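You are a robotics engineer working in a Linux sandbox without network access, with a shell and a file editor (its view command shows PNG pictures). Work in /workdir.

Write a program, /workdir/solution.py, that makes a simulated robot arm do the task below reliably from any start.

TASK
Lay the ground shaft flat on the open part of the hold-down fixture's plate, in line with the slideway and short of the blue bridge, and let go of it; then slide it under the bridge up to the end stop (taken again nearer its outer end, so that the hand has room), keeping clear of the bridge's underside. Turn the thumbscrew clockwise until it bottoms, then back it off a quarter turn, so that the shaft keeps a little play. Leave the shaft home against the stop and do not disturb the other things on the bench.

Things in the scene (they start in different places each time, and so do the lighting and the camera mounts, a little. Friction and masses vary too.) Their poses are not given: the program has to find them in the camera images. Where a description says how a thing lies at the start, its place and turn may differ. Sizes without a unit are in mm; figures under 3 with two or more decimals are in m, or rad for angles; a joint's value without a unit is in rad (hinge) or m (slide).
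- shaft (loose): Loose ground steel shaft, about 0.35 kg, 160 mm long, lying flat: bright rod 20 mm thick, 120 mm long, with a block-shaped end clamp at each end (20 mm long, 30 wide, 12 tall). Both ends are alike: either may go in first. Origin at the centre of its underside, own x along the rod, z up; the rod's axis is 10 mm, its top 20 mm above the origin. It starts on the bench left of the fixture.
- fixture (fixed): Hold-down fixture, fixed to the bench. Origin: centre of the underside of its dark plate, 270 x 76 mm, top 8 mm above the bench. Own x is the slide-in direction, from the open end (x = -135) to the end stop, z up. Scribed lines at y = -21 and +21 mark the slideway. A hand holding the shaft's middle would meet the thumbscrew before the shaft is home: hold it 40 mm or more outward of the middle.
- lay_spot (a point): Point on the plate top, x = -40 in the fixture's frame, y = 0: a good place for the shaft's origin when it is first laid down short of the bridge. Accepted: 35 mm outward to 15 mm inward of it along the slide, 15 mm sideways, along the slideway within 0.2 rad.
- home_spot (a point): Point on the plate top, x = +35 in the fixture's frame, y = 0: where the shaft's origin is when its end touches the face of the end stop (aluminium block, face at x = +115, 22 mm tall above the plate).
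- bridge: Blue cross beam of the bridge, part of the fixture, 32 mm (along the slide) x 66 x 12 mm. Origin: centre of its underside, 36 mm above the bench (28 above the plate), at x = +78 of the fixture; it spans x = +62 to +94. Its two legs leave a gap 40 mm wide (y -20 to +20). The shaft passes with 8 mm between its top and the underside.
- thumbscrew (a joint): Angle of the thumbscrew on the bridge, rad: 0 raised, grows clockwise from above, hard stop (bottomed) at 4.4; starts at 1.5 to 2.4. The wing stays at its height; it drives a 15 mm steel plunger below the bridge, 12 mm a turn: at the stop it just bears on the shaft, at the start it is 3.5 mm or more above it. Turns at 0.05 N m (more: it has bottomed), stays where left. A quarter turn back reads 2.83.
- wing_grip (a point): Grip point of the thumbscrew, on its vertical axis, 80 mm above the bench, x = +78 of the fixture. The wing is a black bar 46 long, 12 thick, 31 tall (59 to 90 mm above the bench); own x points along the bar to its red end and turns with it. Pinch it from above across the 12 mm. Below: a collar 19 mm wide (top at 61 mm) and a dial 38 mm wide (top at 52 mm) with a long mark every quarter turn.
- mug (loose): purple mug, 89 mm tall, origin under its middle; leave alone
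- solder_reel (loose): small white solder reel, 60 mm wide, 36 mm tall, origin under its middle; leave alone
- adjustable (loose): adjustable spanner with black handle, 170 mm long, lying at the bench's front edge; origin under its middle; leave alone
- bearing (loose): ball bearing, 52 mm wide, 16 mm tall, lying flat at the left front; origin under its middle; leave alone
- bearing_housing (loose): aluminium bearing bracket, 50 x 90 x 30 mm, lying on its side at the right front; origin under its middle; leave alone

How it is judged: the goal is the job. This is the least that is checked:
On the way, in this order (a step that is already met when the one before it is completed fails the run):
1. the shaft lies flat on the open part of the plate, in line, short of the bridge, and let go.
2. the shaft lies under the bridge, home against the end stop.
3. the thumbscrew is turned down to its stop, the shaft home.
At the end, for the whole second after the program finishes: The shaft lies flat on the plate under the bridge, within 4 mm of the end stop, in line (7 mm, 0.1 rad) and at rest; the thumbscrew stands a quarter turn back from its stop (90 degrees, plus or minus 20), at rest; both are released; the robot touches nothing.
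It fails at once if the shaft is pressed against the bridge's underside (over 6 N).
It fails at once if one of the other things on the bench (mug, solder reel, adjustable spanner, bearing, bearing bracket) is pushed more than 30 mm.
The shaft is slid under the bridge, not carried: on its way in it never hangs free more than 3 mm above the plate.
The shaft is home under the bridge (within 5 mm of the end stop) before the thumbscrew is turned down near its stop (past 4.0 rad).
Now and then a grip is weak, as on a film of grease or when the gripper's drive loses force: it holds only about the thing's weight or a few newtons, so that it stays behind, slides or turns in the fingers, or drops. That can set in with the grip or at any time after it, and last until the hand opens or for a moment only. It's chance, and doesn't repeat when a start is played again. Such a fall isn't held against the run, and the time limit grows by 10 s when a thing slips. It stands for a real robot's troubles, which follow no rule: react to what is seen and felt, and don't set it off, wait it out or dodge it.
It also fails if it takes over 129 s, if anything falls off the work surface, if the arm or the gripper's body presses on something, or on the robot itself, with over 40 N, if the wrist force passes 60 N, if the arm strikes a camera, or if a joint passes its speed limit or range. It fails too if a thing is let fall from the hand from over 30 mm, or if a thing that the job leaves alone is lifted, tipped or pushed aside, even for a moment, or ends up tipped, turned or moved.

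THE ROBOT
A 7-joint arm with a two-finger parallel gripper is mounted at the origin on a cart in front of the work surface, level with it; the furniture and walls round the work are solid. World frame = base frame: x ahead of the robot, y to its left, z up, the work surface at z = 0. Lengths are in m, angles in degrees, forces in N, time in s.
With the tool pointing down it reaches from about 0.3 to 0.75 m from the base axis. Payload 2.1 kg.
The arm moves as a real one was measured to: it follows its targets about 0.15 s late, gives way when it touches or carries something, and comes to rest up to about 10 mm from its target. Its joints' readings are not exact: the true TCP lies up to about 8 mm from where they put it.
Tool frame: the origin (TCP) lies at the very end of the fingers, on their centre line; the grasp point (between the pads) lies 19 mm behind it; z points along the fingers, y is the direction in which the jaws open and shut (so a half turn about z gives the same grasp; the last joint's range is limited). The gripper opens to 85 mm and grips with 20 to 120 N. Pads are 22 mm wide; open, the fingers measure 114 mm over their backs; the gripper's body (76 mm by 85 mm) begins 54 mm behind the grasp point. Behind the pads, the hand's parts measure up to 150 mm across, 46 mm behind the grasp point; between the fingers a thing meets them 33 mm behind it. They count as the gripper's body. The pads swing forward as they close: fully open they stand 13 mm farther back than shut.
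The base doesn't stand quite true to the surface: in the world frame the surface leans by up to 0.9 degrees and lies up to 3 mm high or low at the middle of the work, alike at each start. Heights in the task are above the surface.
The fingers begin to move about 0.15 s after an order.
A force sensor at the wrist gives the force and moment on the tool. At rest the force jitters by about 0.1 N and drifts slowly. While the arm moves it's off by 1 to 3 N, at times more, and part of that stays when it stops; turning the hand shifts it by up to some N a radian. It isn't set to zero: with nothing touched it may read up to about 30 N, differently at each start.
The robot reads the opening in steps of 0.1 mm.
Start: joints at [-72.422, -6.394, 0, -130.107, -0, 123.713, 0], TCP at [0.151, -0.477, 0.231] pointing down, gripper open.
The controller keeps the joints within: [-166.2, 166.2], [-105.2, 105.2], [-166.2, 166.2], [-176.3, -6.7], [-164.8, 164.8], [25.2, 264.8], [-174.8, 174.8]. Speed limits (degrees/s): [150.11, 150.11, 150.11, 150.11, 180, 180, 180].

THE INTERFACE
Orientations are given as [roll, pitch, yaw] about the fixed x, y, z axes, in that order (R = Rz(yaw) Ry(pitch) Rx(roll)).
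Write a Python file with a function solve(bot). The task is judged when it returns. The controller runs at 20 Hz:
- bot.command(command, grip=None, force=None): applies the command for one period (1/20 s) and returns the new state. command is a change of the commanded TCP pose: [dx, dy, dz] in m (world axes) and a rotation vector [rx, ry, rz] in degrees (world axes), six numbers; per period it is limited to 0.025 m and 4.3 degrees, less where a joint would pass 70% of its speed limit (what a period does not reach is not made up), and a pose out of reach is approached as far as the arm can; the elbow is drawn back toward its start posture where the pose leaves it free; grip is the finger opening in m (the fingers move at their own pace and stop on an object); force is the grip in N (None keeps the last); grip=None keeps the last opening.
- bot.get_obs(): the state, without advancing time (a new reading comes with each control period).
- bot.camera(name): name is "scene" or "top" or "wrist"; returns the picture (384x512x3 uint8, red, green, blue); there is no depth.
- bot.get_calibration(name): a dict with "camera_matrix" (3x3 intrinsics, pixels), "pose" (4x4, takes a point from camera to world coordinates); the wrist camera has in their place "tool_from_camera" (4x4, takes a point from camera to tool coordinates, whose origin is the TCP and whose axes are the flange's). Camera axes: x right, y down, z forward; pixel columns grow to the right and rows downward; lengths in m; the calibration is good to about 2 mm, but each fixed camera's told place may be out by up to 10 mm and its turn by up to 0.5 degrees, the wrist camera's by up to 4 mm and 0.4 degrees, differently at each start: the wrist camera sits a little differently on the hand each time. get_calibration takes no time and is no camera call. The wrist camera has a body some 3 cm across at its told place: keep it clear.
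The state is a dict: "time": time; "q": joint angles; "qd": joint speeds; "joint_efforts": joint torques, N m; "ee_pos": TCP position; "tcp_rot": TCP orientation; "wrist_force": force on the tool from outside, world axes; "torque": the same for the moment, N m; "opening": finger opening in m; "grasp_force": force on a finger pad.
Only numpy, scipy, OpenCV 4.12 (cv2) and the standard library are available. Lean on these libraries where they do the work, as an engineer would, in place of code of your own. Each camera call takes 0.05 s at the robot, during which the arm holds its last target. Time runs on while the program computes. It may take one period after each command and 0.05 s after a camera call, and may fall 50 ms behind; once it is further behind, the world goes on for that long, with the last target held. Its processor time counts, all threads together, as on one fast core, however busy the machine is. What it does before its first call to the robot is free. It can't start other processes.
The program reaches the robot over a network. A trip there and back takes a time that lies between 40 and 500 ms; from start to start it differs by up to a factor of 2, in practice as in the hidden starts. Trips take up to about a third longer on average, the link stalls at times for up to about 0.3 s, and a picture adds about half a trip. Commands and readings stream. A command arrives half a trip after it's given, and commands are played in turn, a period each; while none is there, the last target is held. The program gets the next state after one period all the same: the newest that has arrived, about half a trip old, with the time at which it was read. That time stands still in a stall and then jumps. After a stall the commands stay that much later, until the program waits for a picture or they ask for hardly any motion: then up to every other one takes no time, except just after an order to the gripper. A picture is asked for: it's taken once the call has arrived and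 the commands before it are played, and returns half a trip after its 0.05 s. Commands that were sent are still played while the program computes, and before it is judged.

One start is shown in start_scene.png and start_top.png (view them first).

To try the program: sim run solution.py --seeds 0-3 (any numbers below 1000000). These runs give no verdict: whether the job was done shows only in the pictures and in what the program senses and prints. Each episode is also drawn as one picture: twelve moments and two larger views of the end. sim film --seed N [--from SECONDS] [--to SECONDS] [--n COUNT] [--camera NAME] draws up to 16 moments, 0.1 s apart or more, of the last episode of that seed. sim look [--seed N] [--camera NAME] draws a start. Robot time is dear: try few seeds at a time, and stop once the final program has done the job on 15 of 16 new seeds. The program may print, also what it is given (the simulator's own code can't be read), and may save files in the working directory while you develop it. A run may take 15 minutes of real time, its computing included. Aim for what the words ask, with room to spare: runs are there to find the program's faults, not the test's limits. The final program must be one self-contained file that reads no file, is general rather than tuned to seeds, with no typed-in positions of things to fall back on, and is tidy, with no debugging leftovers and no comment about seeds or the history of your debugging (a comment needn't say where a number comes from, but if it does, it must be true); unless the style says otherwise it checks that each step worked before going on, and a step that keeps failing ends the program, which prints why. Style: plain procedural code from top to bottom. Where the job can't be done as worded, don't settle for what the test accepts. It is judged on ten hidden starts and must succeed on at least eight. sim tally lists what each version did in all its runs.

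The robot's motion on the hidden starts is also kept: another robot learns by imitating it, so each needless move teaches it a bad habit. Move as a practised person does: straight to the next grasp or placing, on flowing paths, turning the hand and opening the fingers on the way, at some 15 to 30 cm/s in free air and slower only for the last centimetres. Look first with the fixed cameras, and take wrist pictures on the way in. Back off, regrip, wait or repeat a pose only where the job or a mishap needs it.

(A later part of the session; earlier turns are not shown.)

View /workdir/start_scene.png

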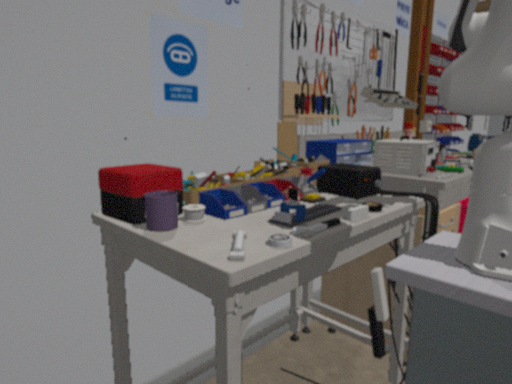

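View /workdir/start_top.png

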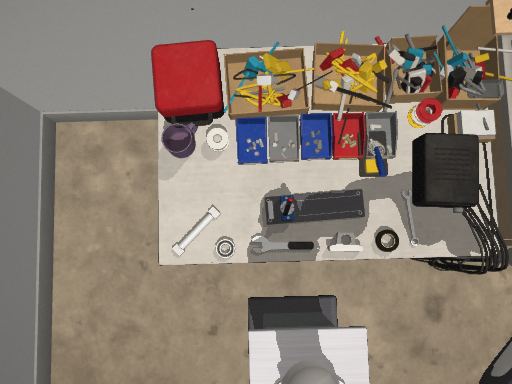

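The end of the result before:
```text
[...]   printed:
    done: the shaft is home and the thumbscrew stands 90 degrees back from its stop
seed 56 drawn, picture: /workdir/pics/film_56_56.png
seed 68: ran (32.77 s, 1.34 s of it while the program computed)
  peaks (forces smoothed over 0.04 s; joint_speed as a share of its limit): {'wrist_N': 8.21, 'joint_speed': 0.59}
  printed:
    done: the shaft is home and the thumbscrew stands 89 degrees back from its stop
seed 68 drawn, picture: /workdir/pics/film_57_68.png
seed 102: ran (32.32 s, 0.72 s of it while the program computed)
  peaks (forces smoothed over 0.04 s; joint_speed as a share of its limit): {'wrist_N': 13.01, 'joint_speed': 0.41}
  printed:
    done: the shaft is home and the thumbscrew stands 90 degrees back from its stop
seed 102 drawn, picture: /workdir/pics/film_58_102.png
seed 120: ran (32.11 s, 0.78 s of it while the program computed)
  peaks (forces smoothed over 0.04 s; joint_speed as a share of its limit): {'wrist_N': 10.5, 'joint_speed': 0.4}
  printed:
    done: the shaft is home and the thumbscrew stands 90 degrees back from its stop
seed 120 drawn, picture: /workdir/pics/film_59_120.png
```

```bash
cd /workdir && sim run solution.py --seeds 500-505 | grep -v drawn
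```

```text
seed 500: ran (33.67 s, 0.86 s of it while the program computed)
  peaks (forces smoothed over 0.04 s; joint_speed as a share of its limit): {'wrist_N': 9.49, 'joint_speed': 0.41}
  printed:
    done: the shaft is home and the thumbscrew stands 89 degrees back from its stop
seed 501: ran (32.07 s, 0.85 s of it while the program computed)
  peaks (forces smoothed over 0.04 s; joint_speed as a share of its limit): {'wrist_N': 5.6, 'joint_speed': 0.4}
  printed:
    done: the shaft is home and the thumbscrew stands 89 degrees back from its stop
seed 502: ran (34.33 s, 0.78 s of it while the program computed)
  peaks (forces smoothed over 0.04 s; joint_speed as a share of its limit): {'wrist_N': 10.04, 'joint_speed': 0.41}
  printed:
    done: the shaft is home and the thumbscrew stands 90 degrees back from its stop
seed 503: ran (31.25 s, 0.81 s of it while the program computed)
  peaks (forces smoothed over 0.04 s; joint_speed as a share of its limit): {'wrist_N': 12.51, 'joint_speed': 0.41}
  printed:
    done: the shaft is home and the thumbscrew stands 89 degrees back from its stop
seed 504: ran (34.73 s, 0.55 s of it while the program computed)
  peaks (forces smoothed over 0.04 s; joint_speed as a share of its limit): {'wrist_N': 11.89, 'joint_speed': 0.41}
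  printed:
    done: the shaft is home and the thumbscrew stands 89 degrees back from its stop
seed 505: ran (32.57 s, 0.63 s of it while the program computed)
  peaks (forces smoothed over 0.04 s; joint_speed as a share of its limit): {'wrist_N': 11.61, 'joint_speed': 0.56}
  printed:
    done: the shaft is home and the thumbscrew stands 90 degrees back from its stop
6 run
```

```bash
cd /workdir && sim run solution.py --seeds 506-511 | grep -v drawn; sim tally | tail -8; python3 - <<'E'
import cv2,glob,numpy as np,os
fs=sorted(glob.glob('pics/film_*'),key=os.path.getmtime)[-16:];o=[]
for f in fs:
    c=cv2.resize(cv2.imread(f)[675:,:600],(440,330),interpolation=cv2.INTER_AREA);cv2.putText(c,f.split('_')[-1][:-4],(380,20),0,.6,(0,0,255),2);o.append(c)
cv2.imwrite('m.png',np.vstack([np.hstack(o[i:i+4]) for i in range(0,16,4)]))
E
```

```text
seed 506: ran (33.8 s, 0.71 s of it while the program computed)
  peaks (forces smoothed over 0.04 s; joint_speed as a share of its limit): {'wrist_N': 10.91, 'joint_speed': 0.41}
  printed:
    done: the shaft is home and the thumbscrew stands 90 degrees back from its stop
seed 507: ran (32.24 s, 0.67 s of it while the program computed)
  peaks (forces smoothed over 0.04 s; joint_speed as a share of its limit): {'wrist_N': 12.26, 'joint_speed': 0.41}
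  printed:
    done: the shaft is home and the thumbscrew stands 89 degrees back from its stop
seed 508: ran (33.57 s, 0.78 s of it while the program computed)
  peaks (forces smoothed over 0.04 s; joint_speed as a share of its limit): {'wrist_N': 6.55, 'joint_speed': 0.54}
  printed:
    done: the shaft is home and the thumbscrew stands 89 degrees back from its stop
seed 509: ran (37.35 s, 0.79 s of it while the program computed)
  peaks (forces smoothed over 0.04 s; joint_speed as a share of its limit): {'wrist_N': 6.29, 'joint_speed': 0.4}
  printed:
    the shaft is not seen to be home; looking at the slideway
    done: the shaft is home and the thumbscrew stands 89 degrees back from its stop
seed 510: ran (37.23 s, 0.78 s of it while the program computed)
  peaks (forces smoothed over 0.04 s; joint_speed as a share of its limit): {'wrist_N': 13.07, 'joint_speed': 0.58}
  printed:
    done: the shaft is home and the thumbscrew stands 90 degrees back from its stop
seed 511: ran (36.97 s, 0.68 s of it while the program computed)
  peaks (forces smoothed over 0.04 s; joint_speed as a share of its limit): {'wrist_N': 12.02, 'joint_speed': 0.4}
  printed:
    the grip is weak; taking it again
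    done: the shaft is home and the thumbscrew stands 90 degrees back from its stop
6 run
version 16, dev.py: 1 runs, on seeds 207; peak wrist force 22 N, highest fall 0 mm, largest shift of a thing to be left alone 0 mm
version 17, dev.py: 2 runs, on seeds 207,308; peak wrist force 20 N, highest fall 0 mm, largest shift of a thing to be left alone 0 mm
version 18, solution.py: 10 runs, on seeds 300-309; peak wrist force 19 N, highest fall 0 mm, largest shift of a thing to be left alone 0 mm
version 19, solution.py: 1 runs, on seeds 308; peak wrist force 13 N, highest fall 0 mm, largest shift of a thing to be left alone 0 mm
version 20, solution.py: 13 runs, on seeds 24,59,73,400-409; peak wrist force 14 N, highest fall 3 mm, largest shift of a thing to be left alone 0 mm
version 21, dev.py: 2 runs, on seeds 405,409; peak wrist force 12 N, highest fall 0 mm, largest shift of a thing to be left alone 0 mm
version 22, dev.py: 1 runs, on seeds 59; peak wrist force 10 N, highest fall 0 mm, largest shift of a thing to be left alone 0 mm
version 23, solution.py as it stands: 16 runs, on seeds 56,68,102,120,500-511; peak wrist force 13 N, highest fall 0 mm, largest shift of a thing to be left alone 3 mm
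```

View /workdir/m.png

```bash
cd /workdir && sim tally | sed -n 13,15p; sim film --seed 68 --from 4.5 --to 10 --n 12 --camera wrist; sim film --seed 102 --from 4.5 --to 10 --n 12 --camera wrist; sim film --seed 509 --from 15 --to 27 --n 12 --camera wrist
```

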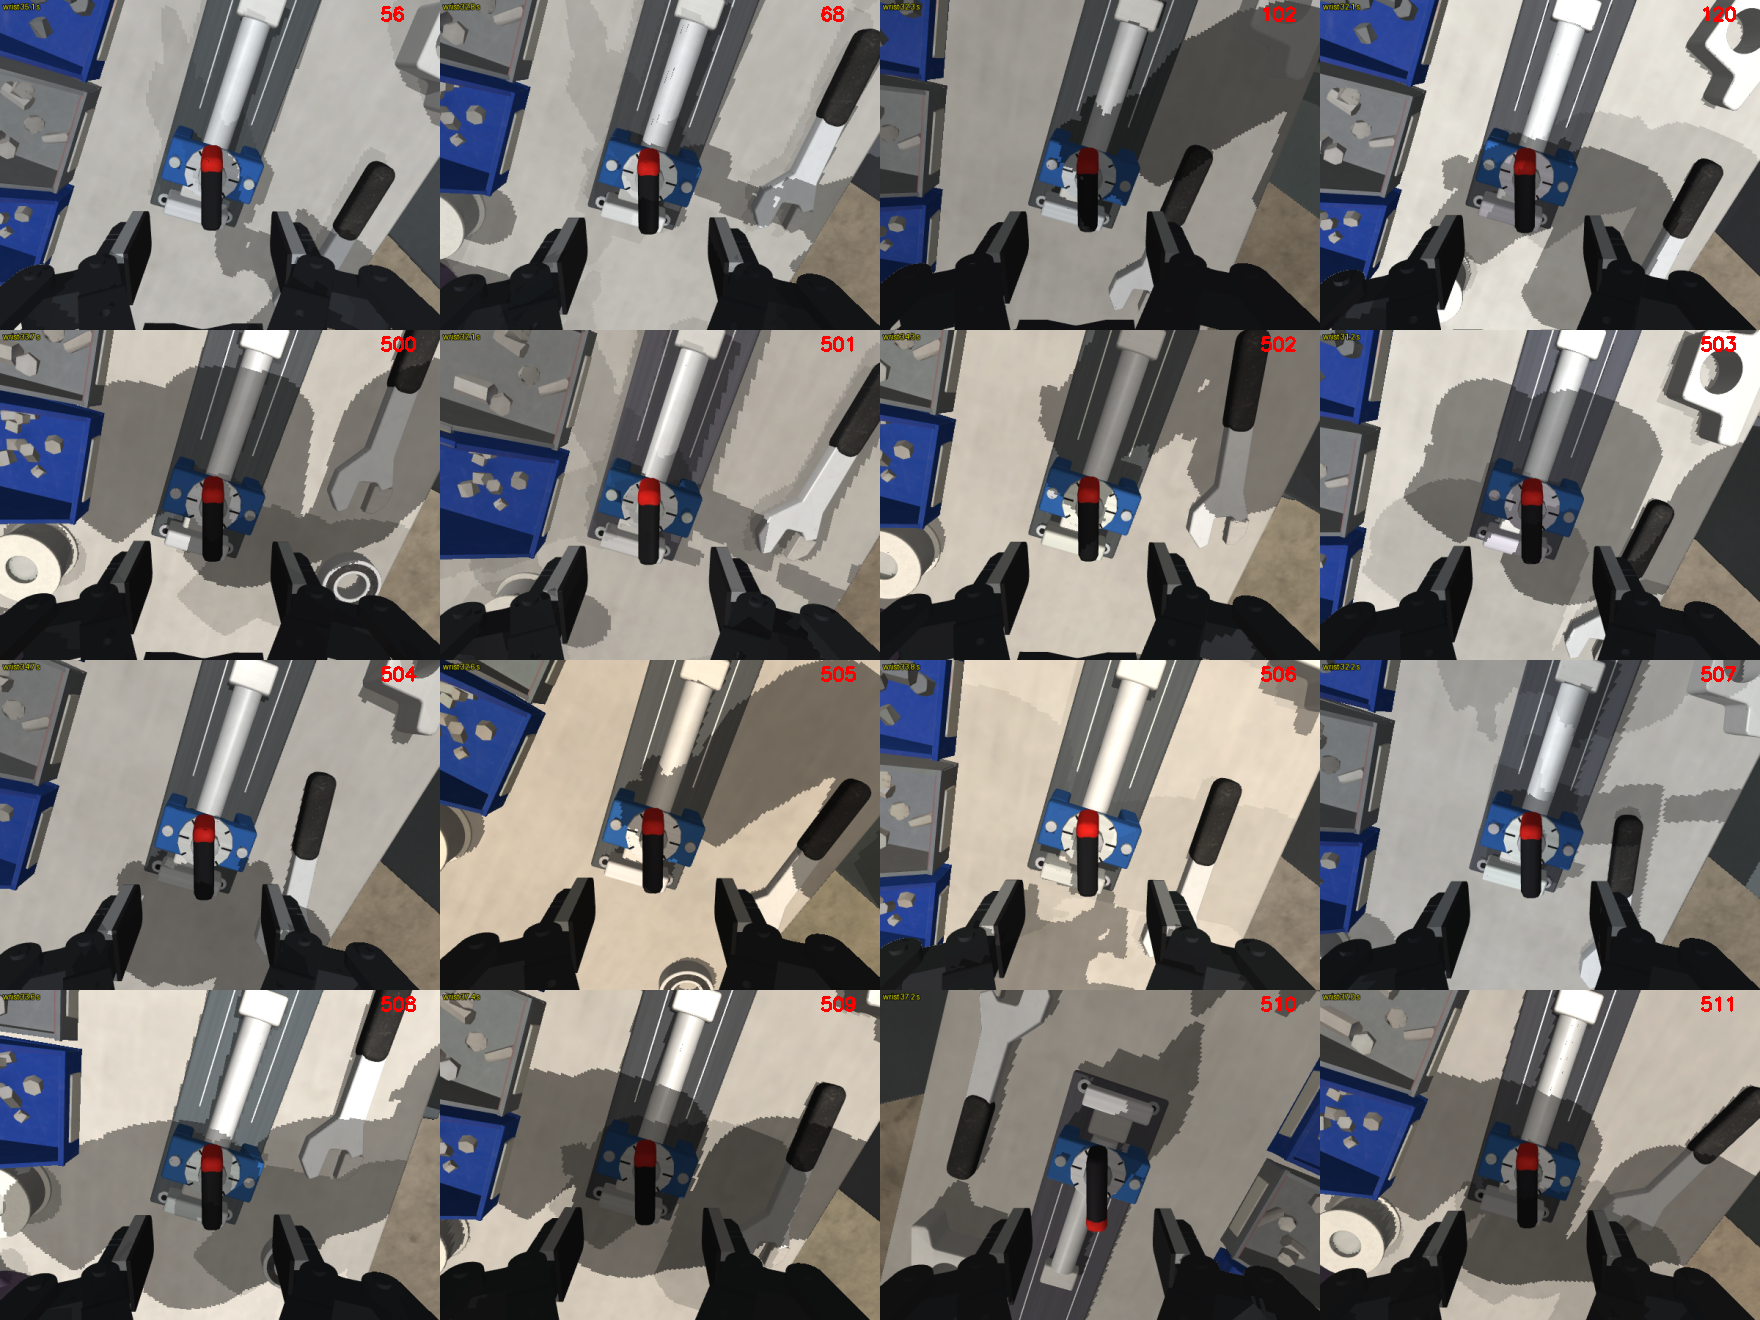

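```text
version 23, solution.py as it stands: 16 runs, on seeds 56,68,102,120,500-511; peak wrist force 13 N, highest fall 0 mm, largest shift of a thing to be left alone 3 mm
picture: /workdir/pics/part_6_68.png
picture: /workdir/pics/part_7_102.png
picture: /workdir/pics/part_8_509.png
```

View /workdir/pics/part_7_102.png

View /workdir/pics/part_6_68.png

View /workdir/pics/part_8_509.png

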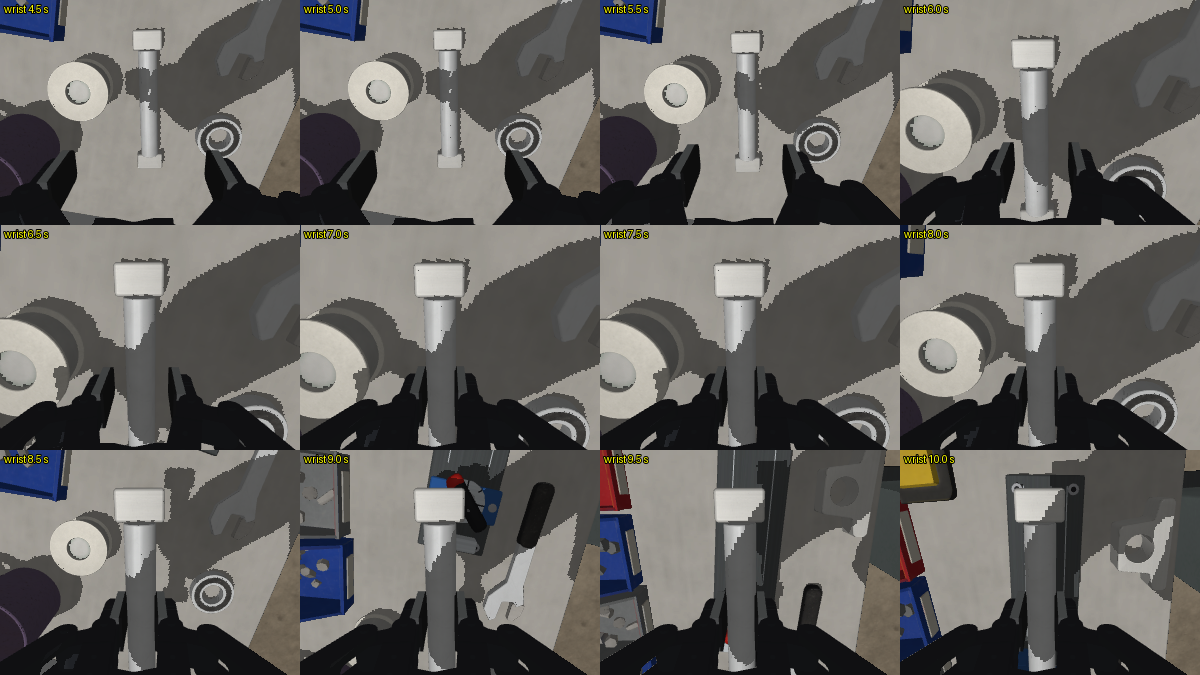

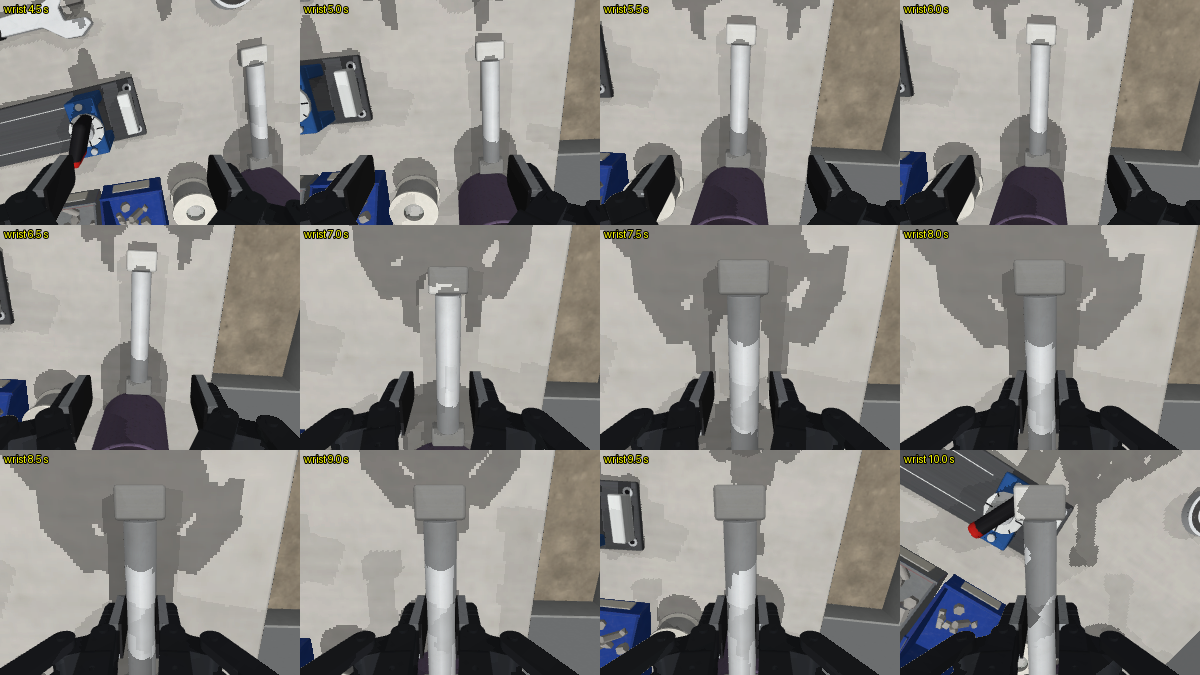

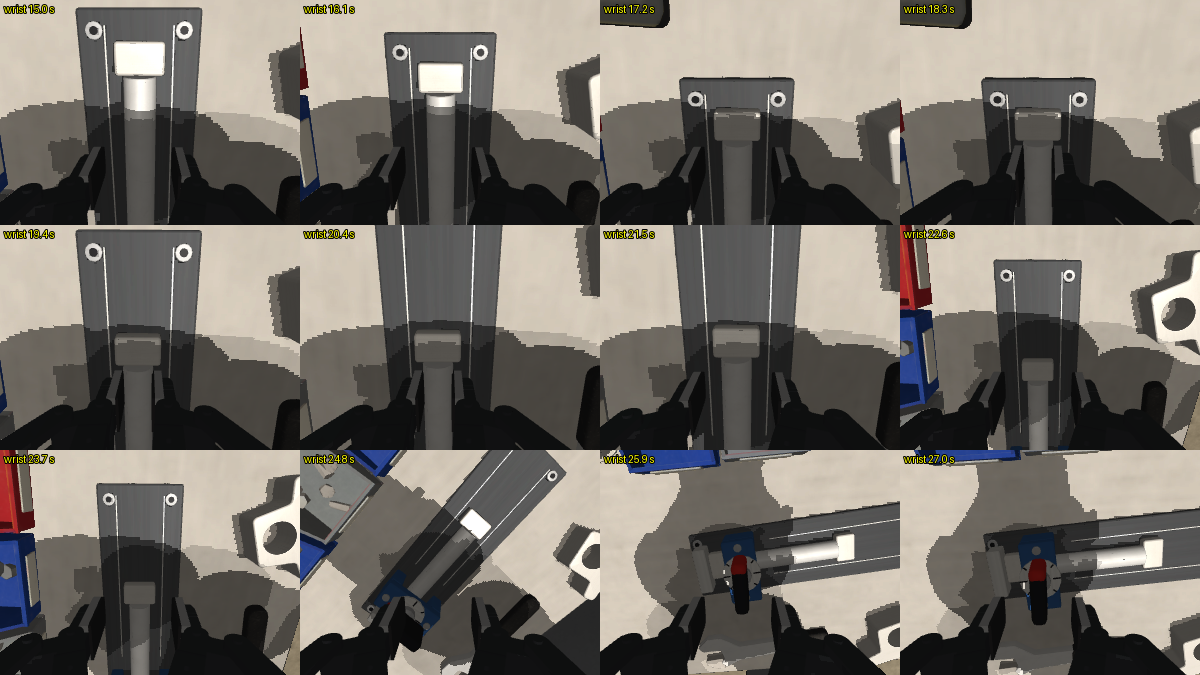

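```bash
cd /workdir && for s in 68 102 56 120 500 501 502 503 504 505 506 507 508 509 510 511; do sim film --seed $s --from 0 --to 30 --n 2 --camera top; done | cut -d' ' -f2 > l.txt; python3 - <<'E'
import cv2,numpy as np
o=[]
for f in open('l.txt').read().split():
    im=cv2.imread(f);w=im.shape[1]//4 if im.shape[1]/im.shape[0]>3 else im.shape[1]//2
    a,b=im[:,:w],im[:,w:2*w];d=np.clip(128+2*(b.astype(int)-a),0,255).astype('uint8');h=d.shape[0]
    d=cv2.resize(d[int(h*.25):int(h*.78),int(w*.25):int(w*.8)],(440,320));cv2.putText(d,f.split('_')[-1][:-4],(380,20),0,.6,(0,0,255),2);o.append(d)
print(im.shape);cv2.imwrite('m.png',np.vstack([np.hstack(o[i:i+4]) for i in range(0,16,4)]))
E
```

```text
(450, 1200, 3)
```

View /workdir/m.png

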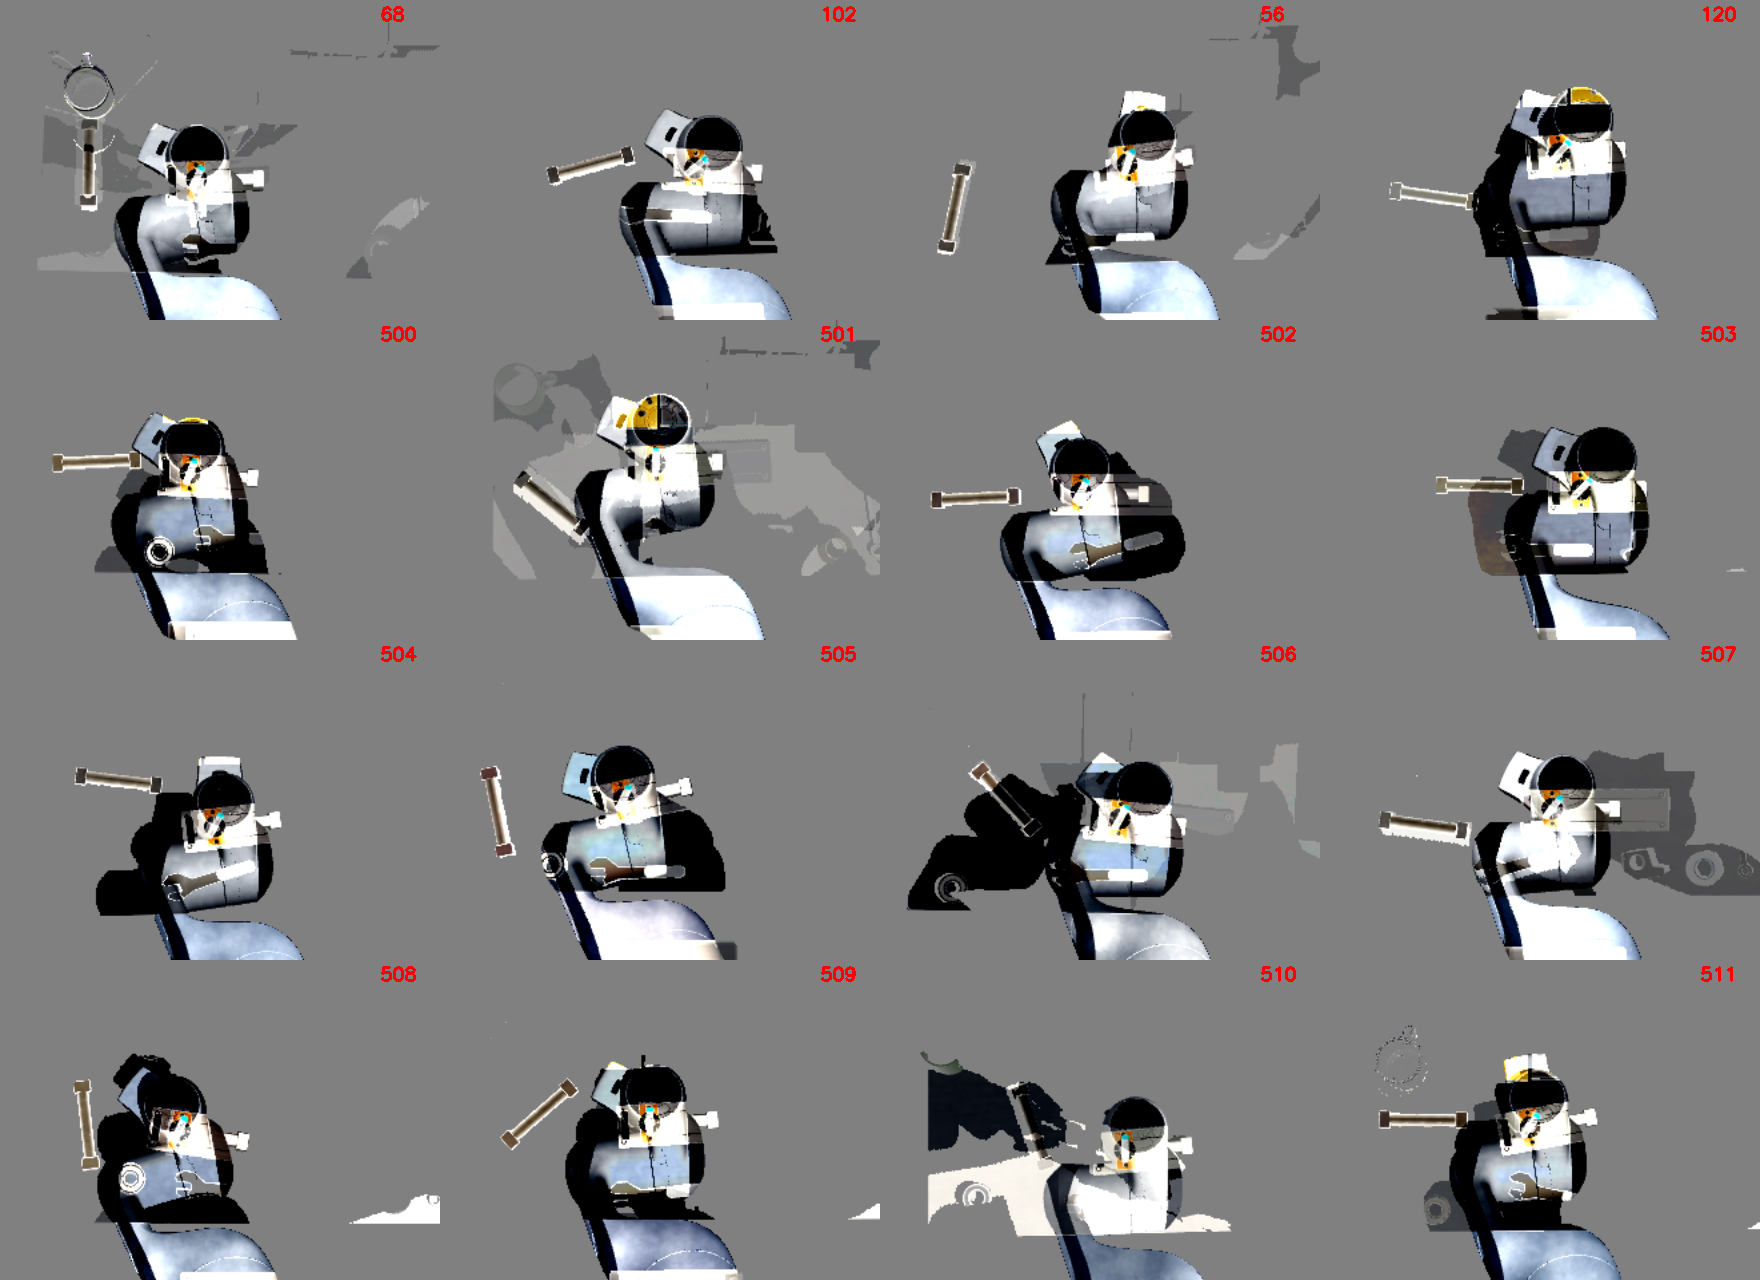

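```bash
cd /workdir && for a in "0 3" "3 16" "16 30"; do set -- $a; sim film --seed 511 --from $1 --to $2 --n 2 --camera top; done | cut -d' ' -f2 > l.txt; python3 - <<'E'
import cv2,numpy as np
for f in open('l.txt').read().split():
    im=cv2.imread(f).astype(int);a,b=im[:,:600],im[:,600:];d=np.abs(b-a).max(2)[135:190,188:232]
    print(f,(d>10).sum(),d.max())
E
sim film --seed 511 --from 5 --to 12 --n 12 --camera wrist; grep -n "seed\|debug\|open(" solution.py; wc -l solution.py
```

```text
/workdir/pics/part_25_511.png 0 3
/workdir/pics/part_26_511.png 102 98
/workdir/pics/part_27_511.png 0 2
picture: /workdir/pics/part_28_511.png
936 solution.py
```

View /workdir/pics/part_28_511.png

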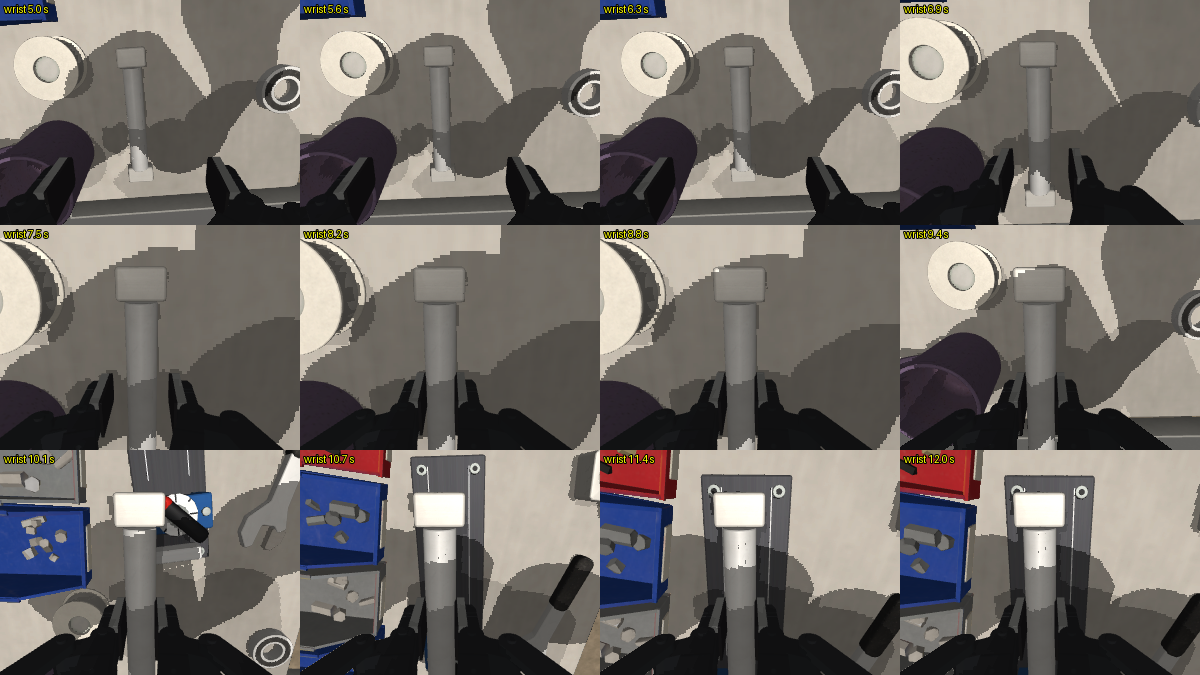

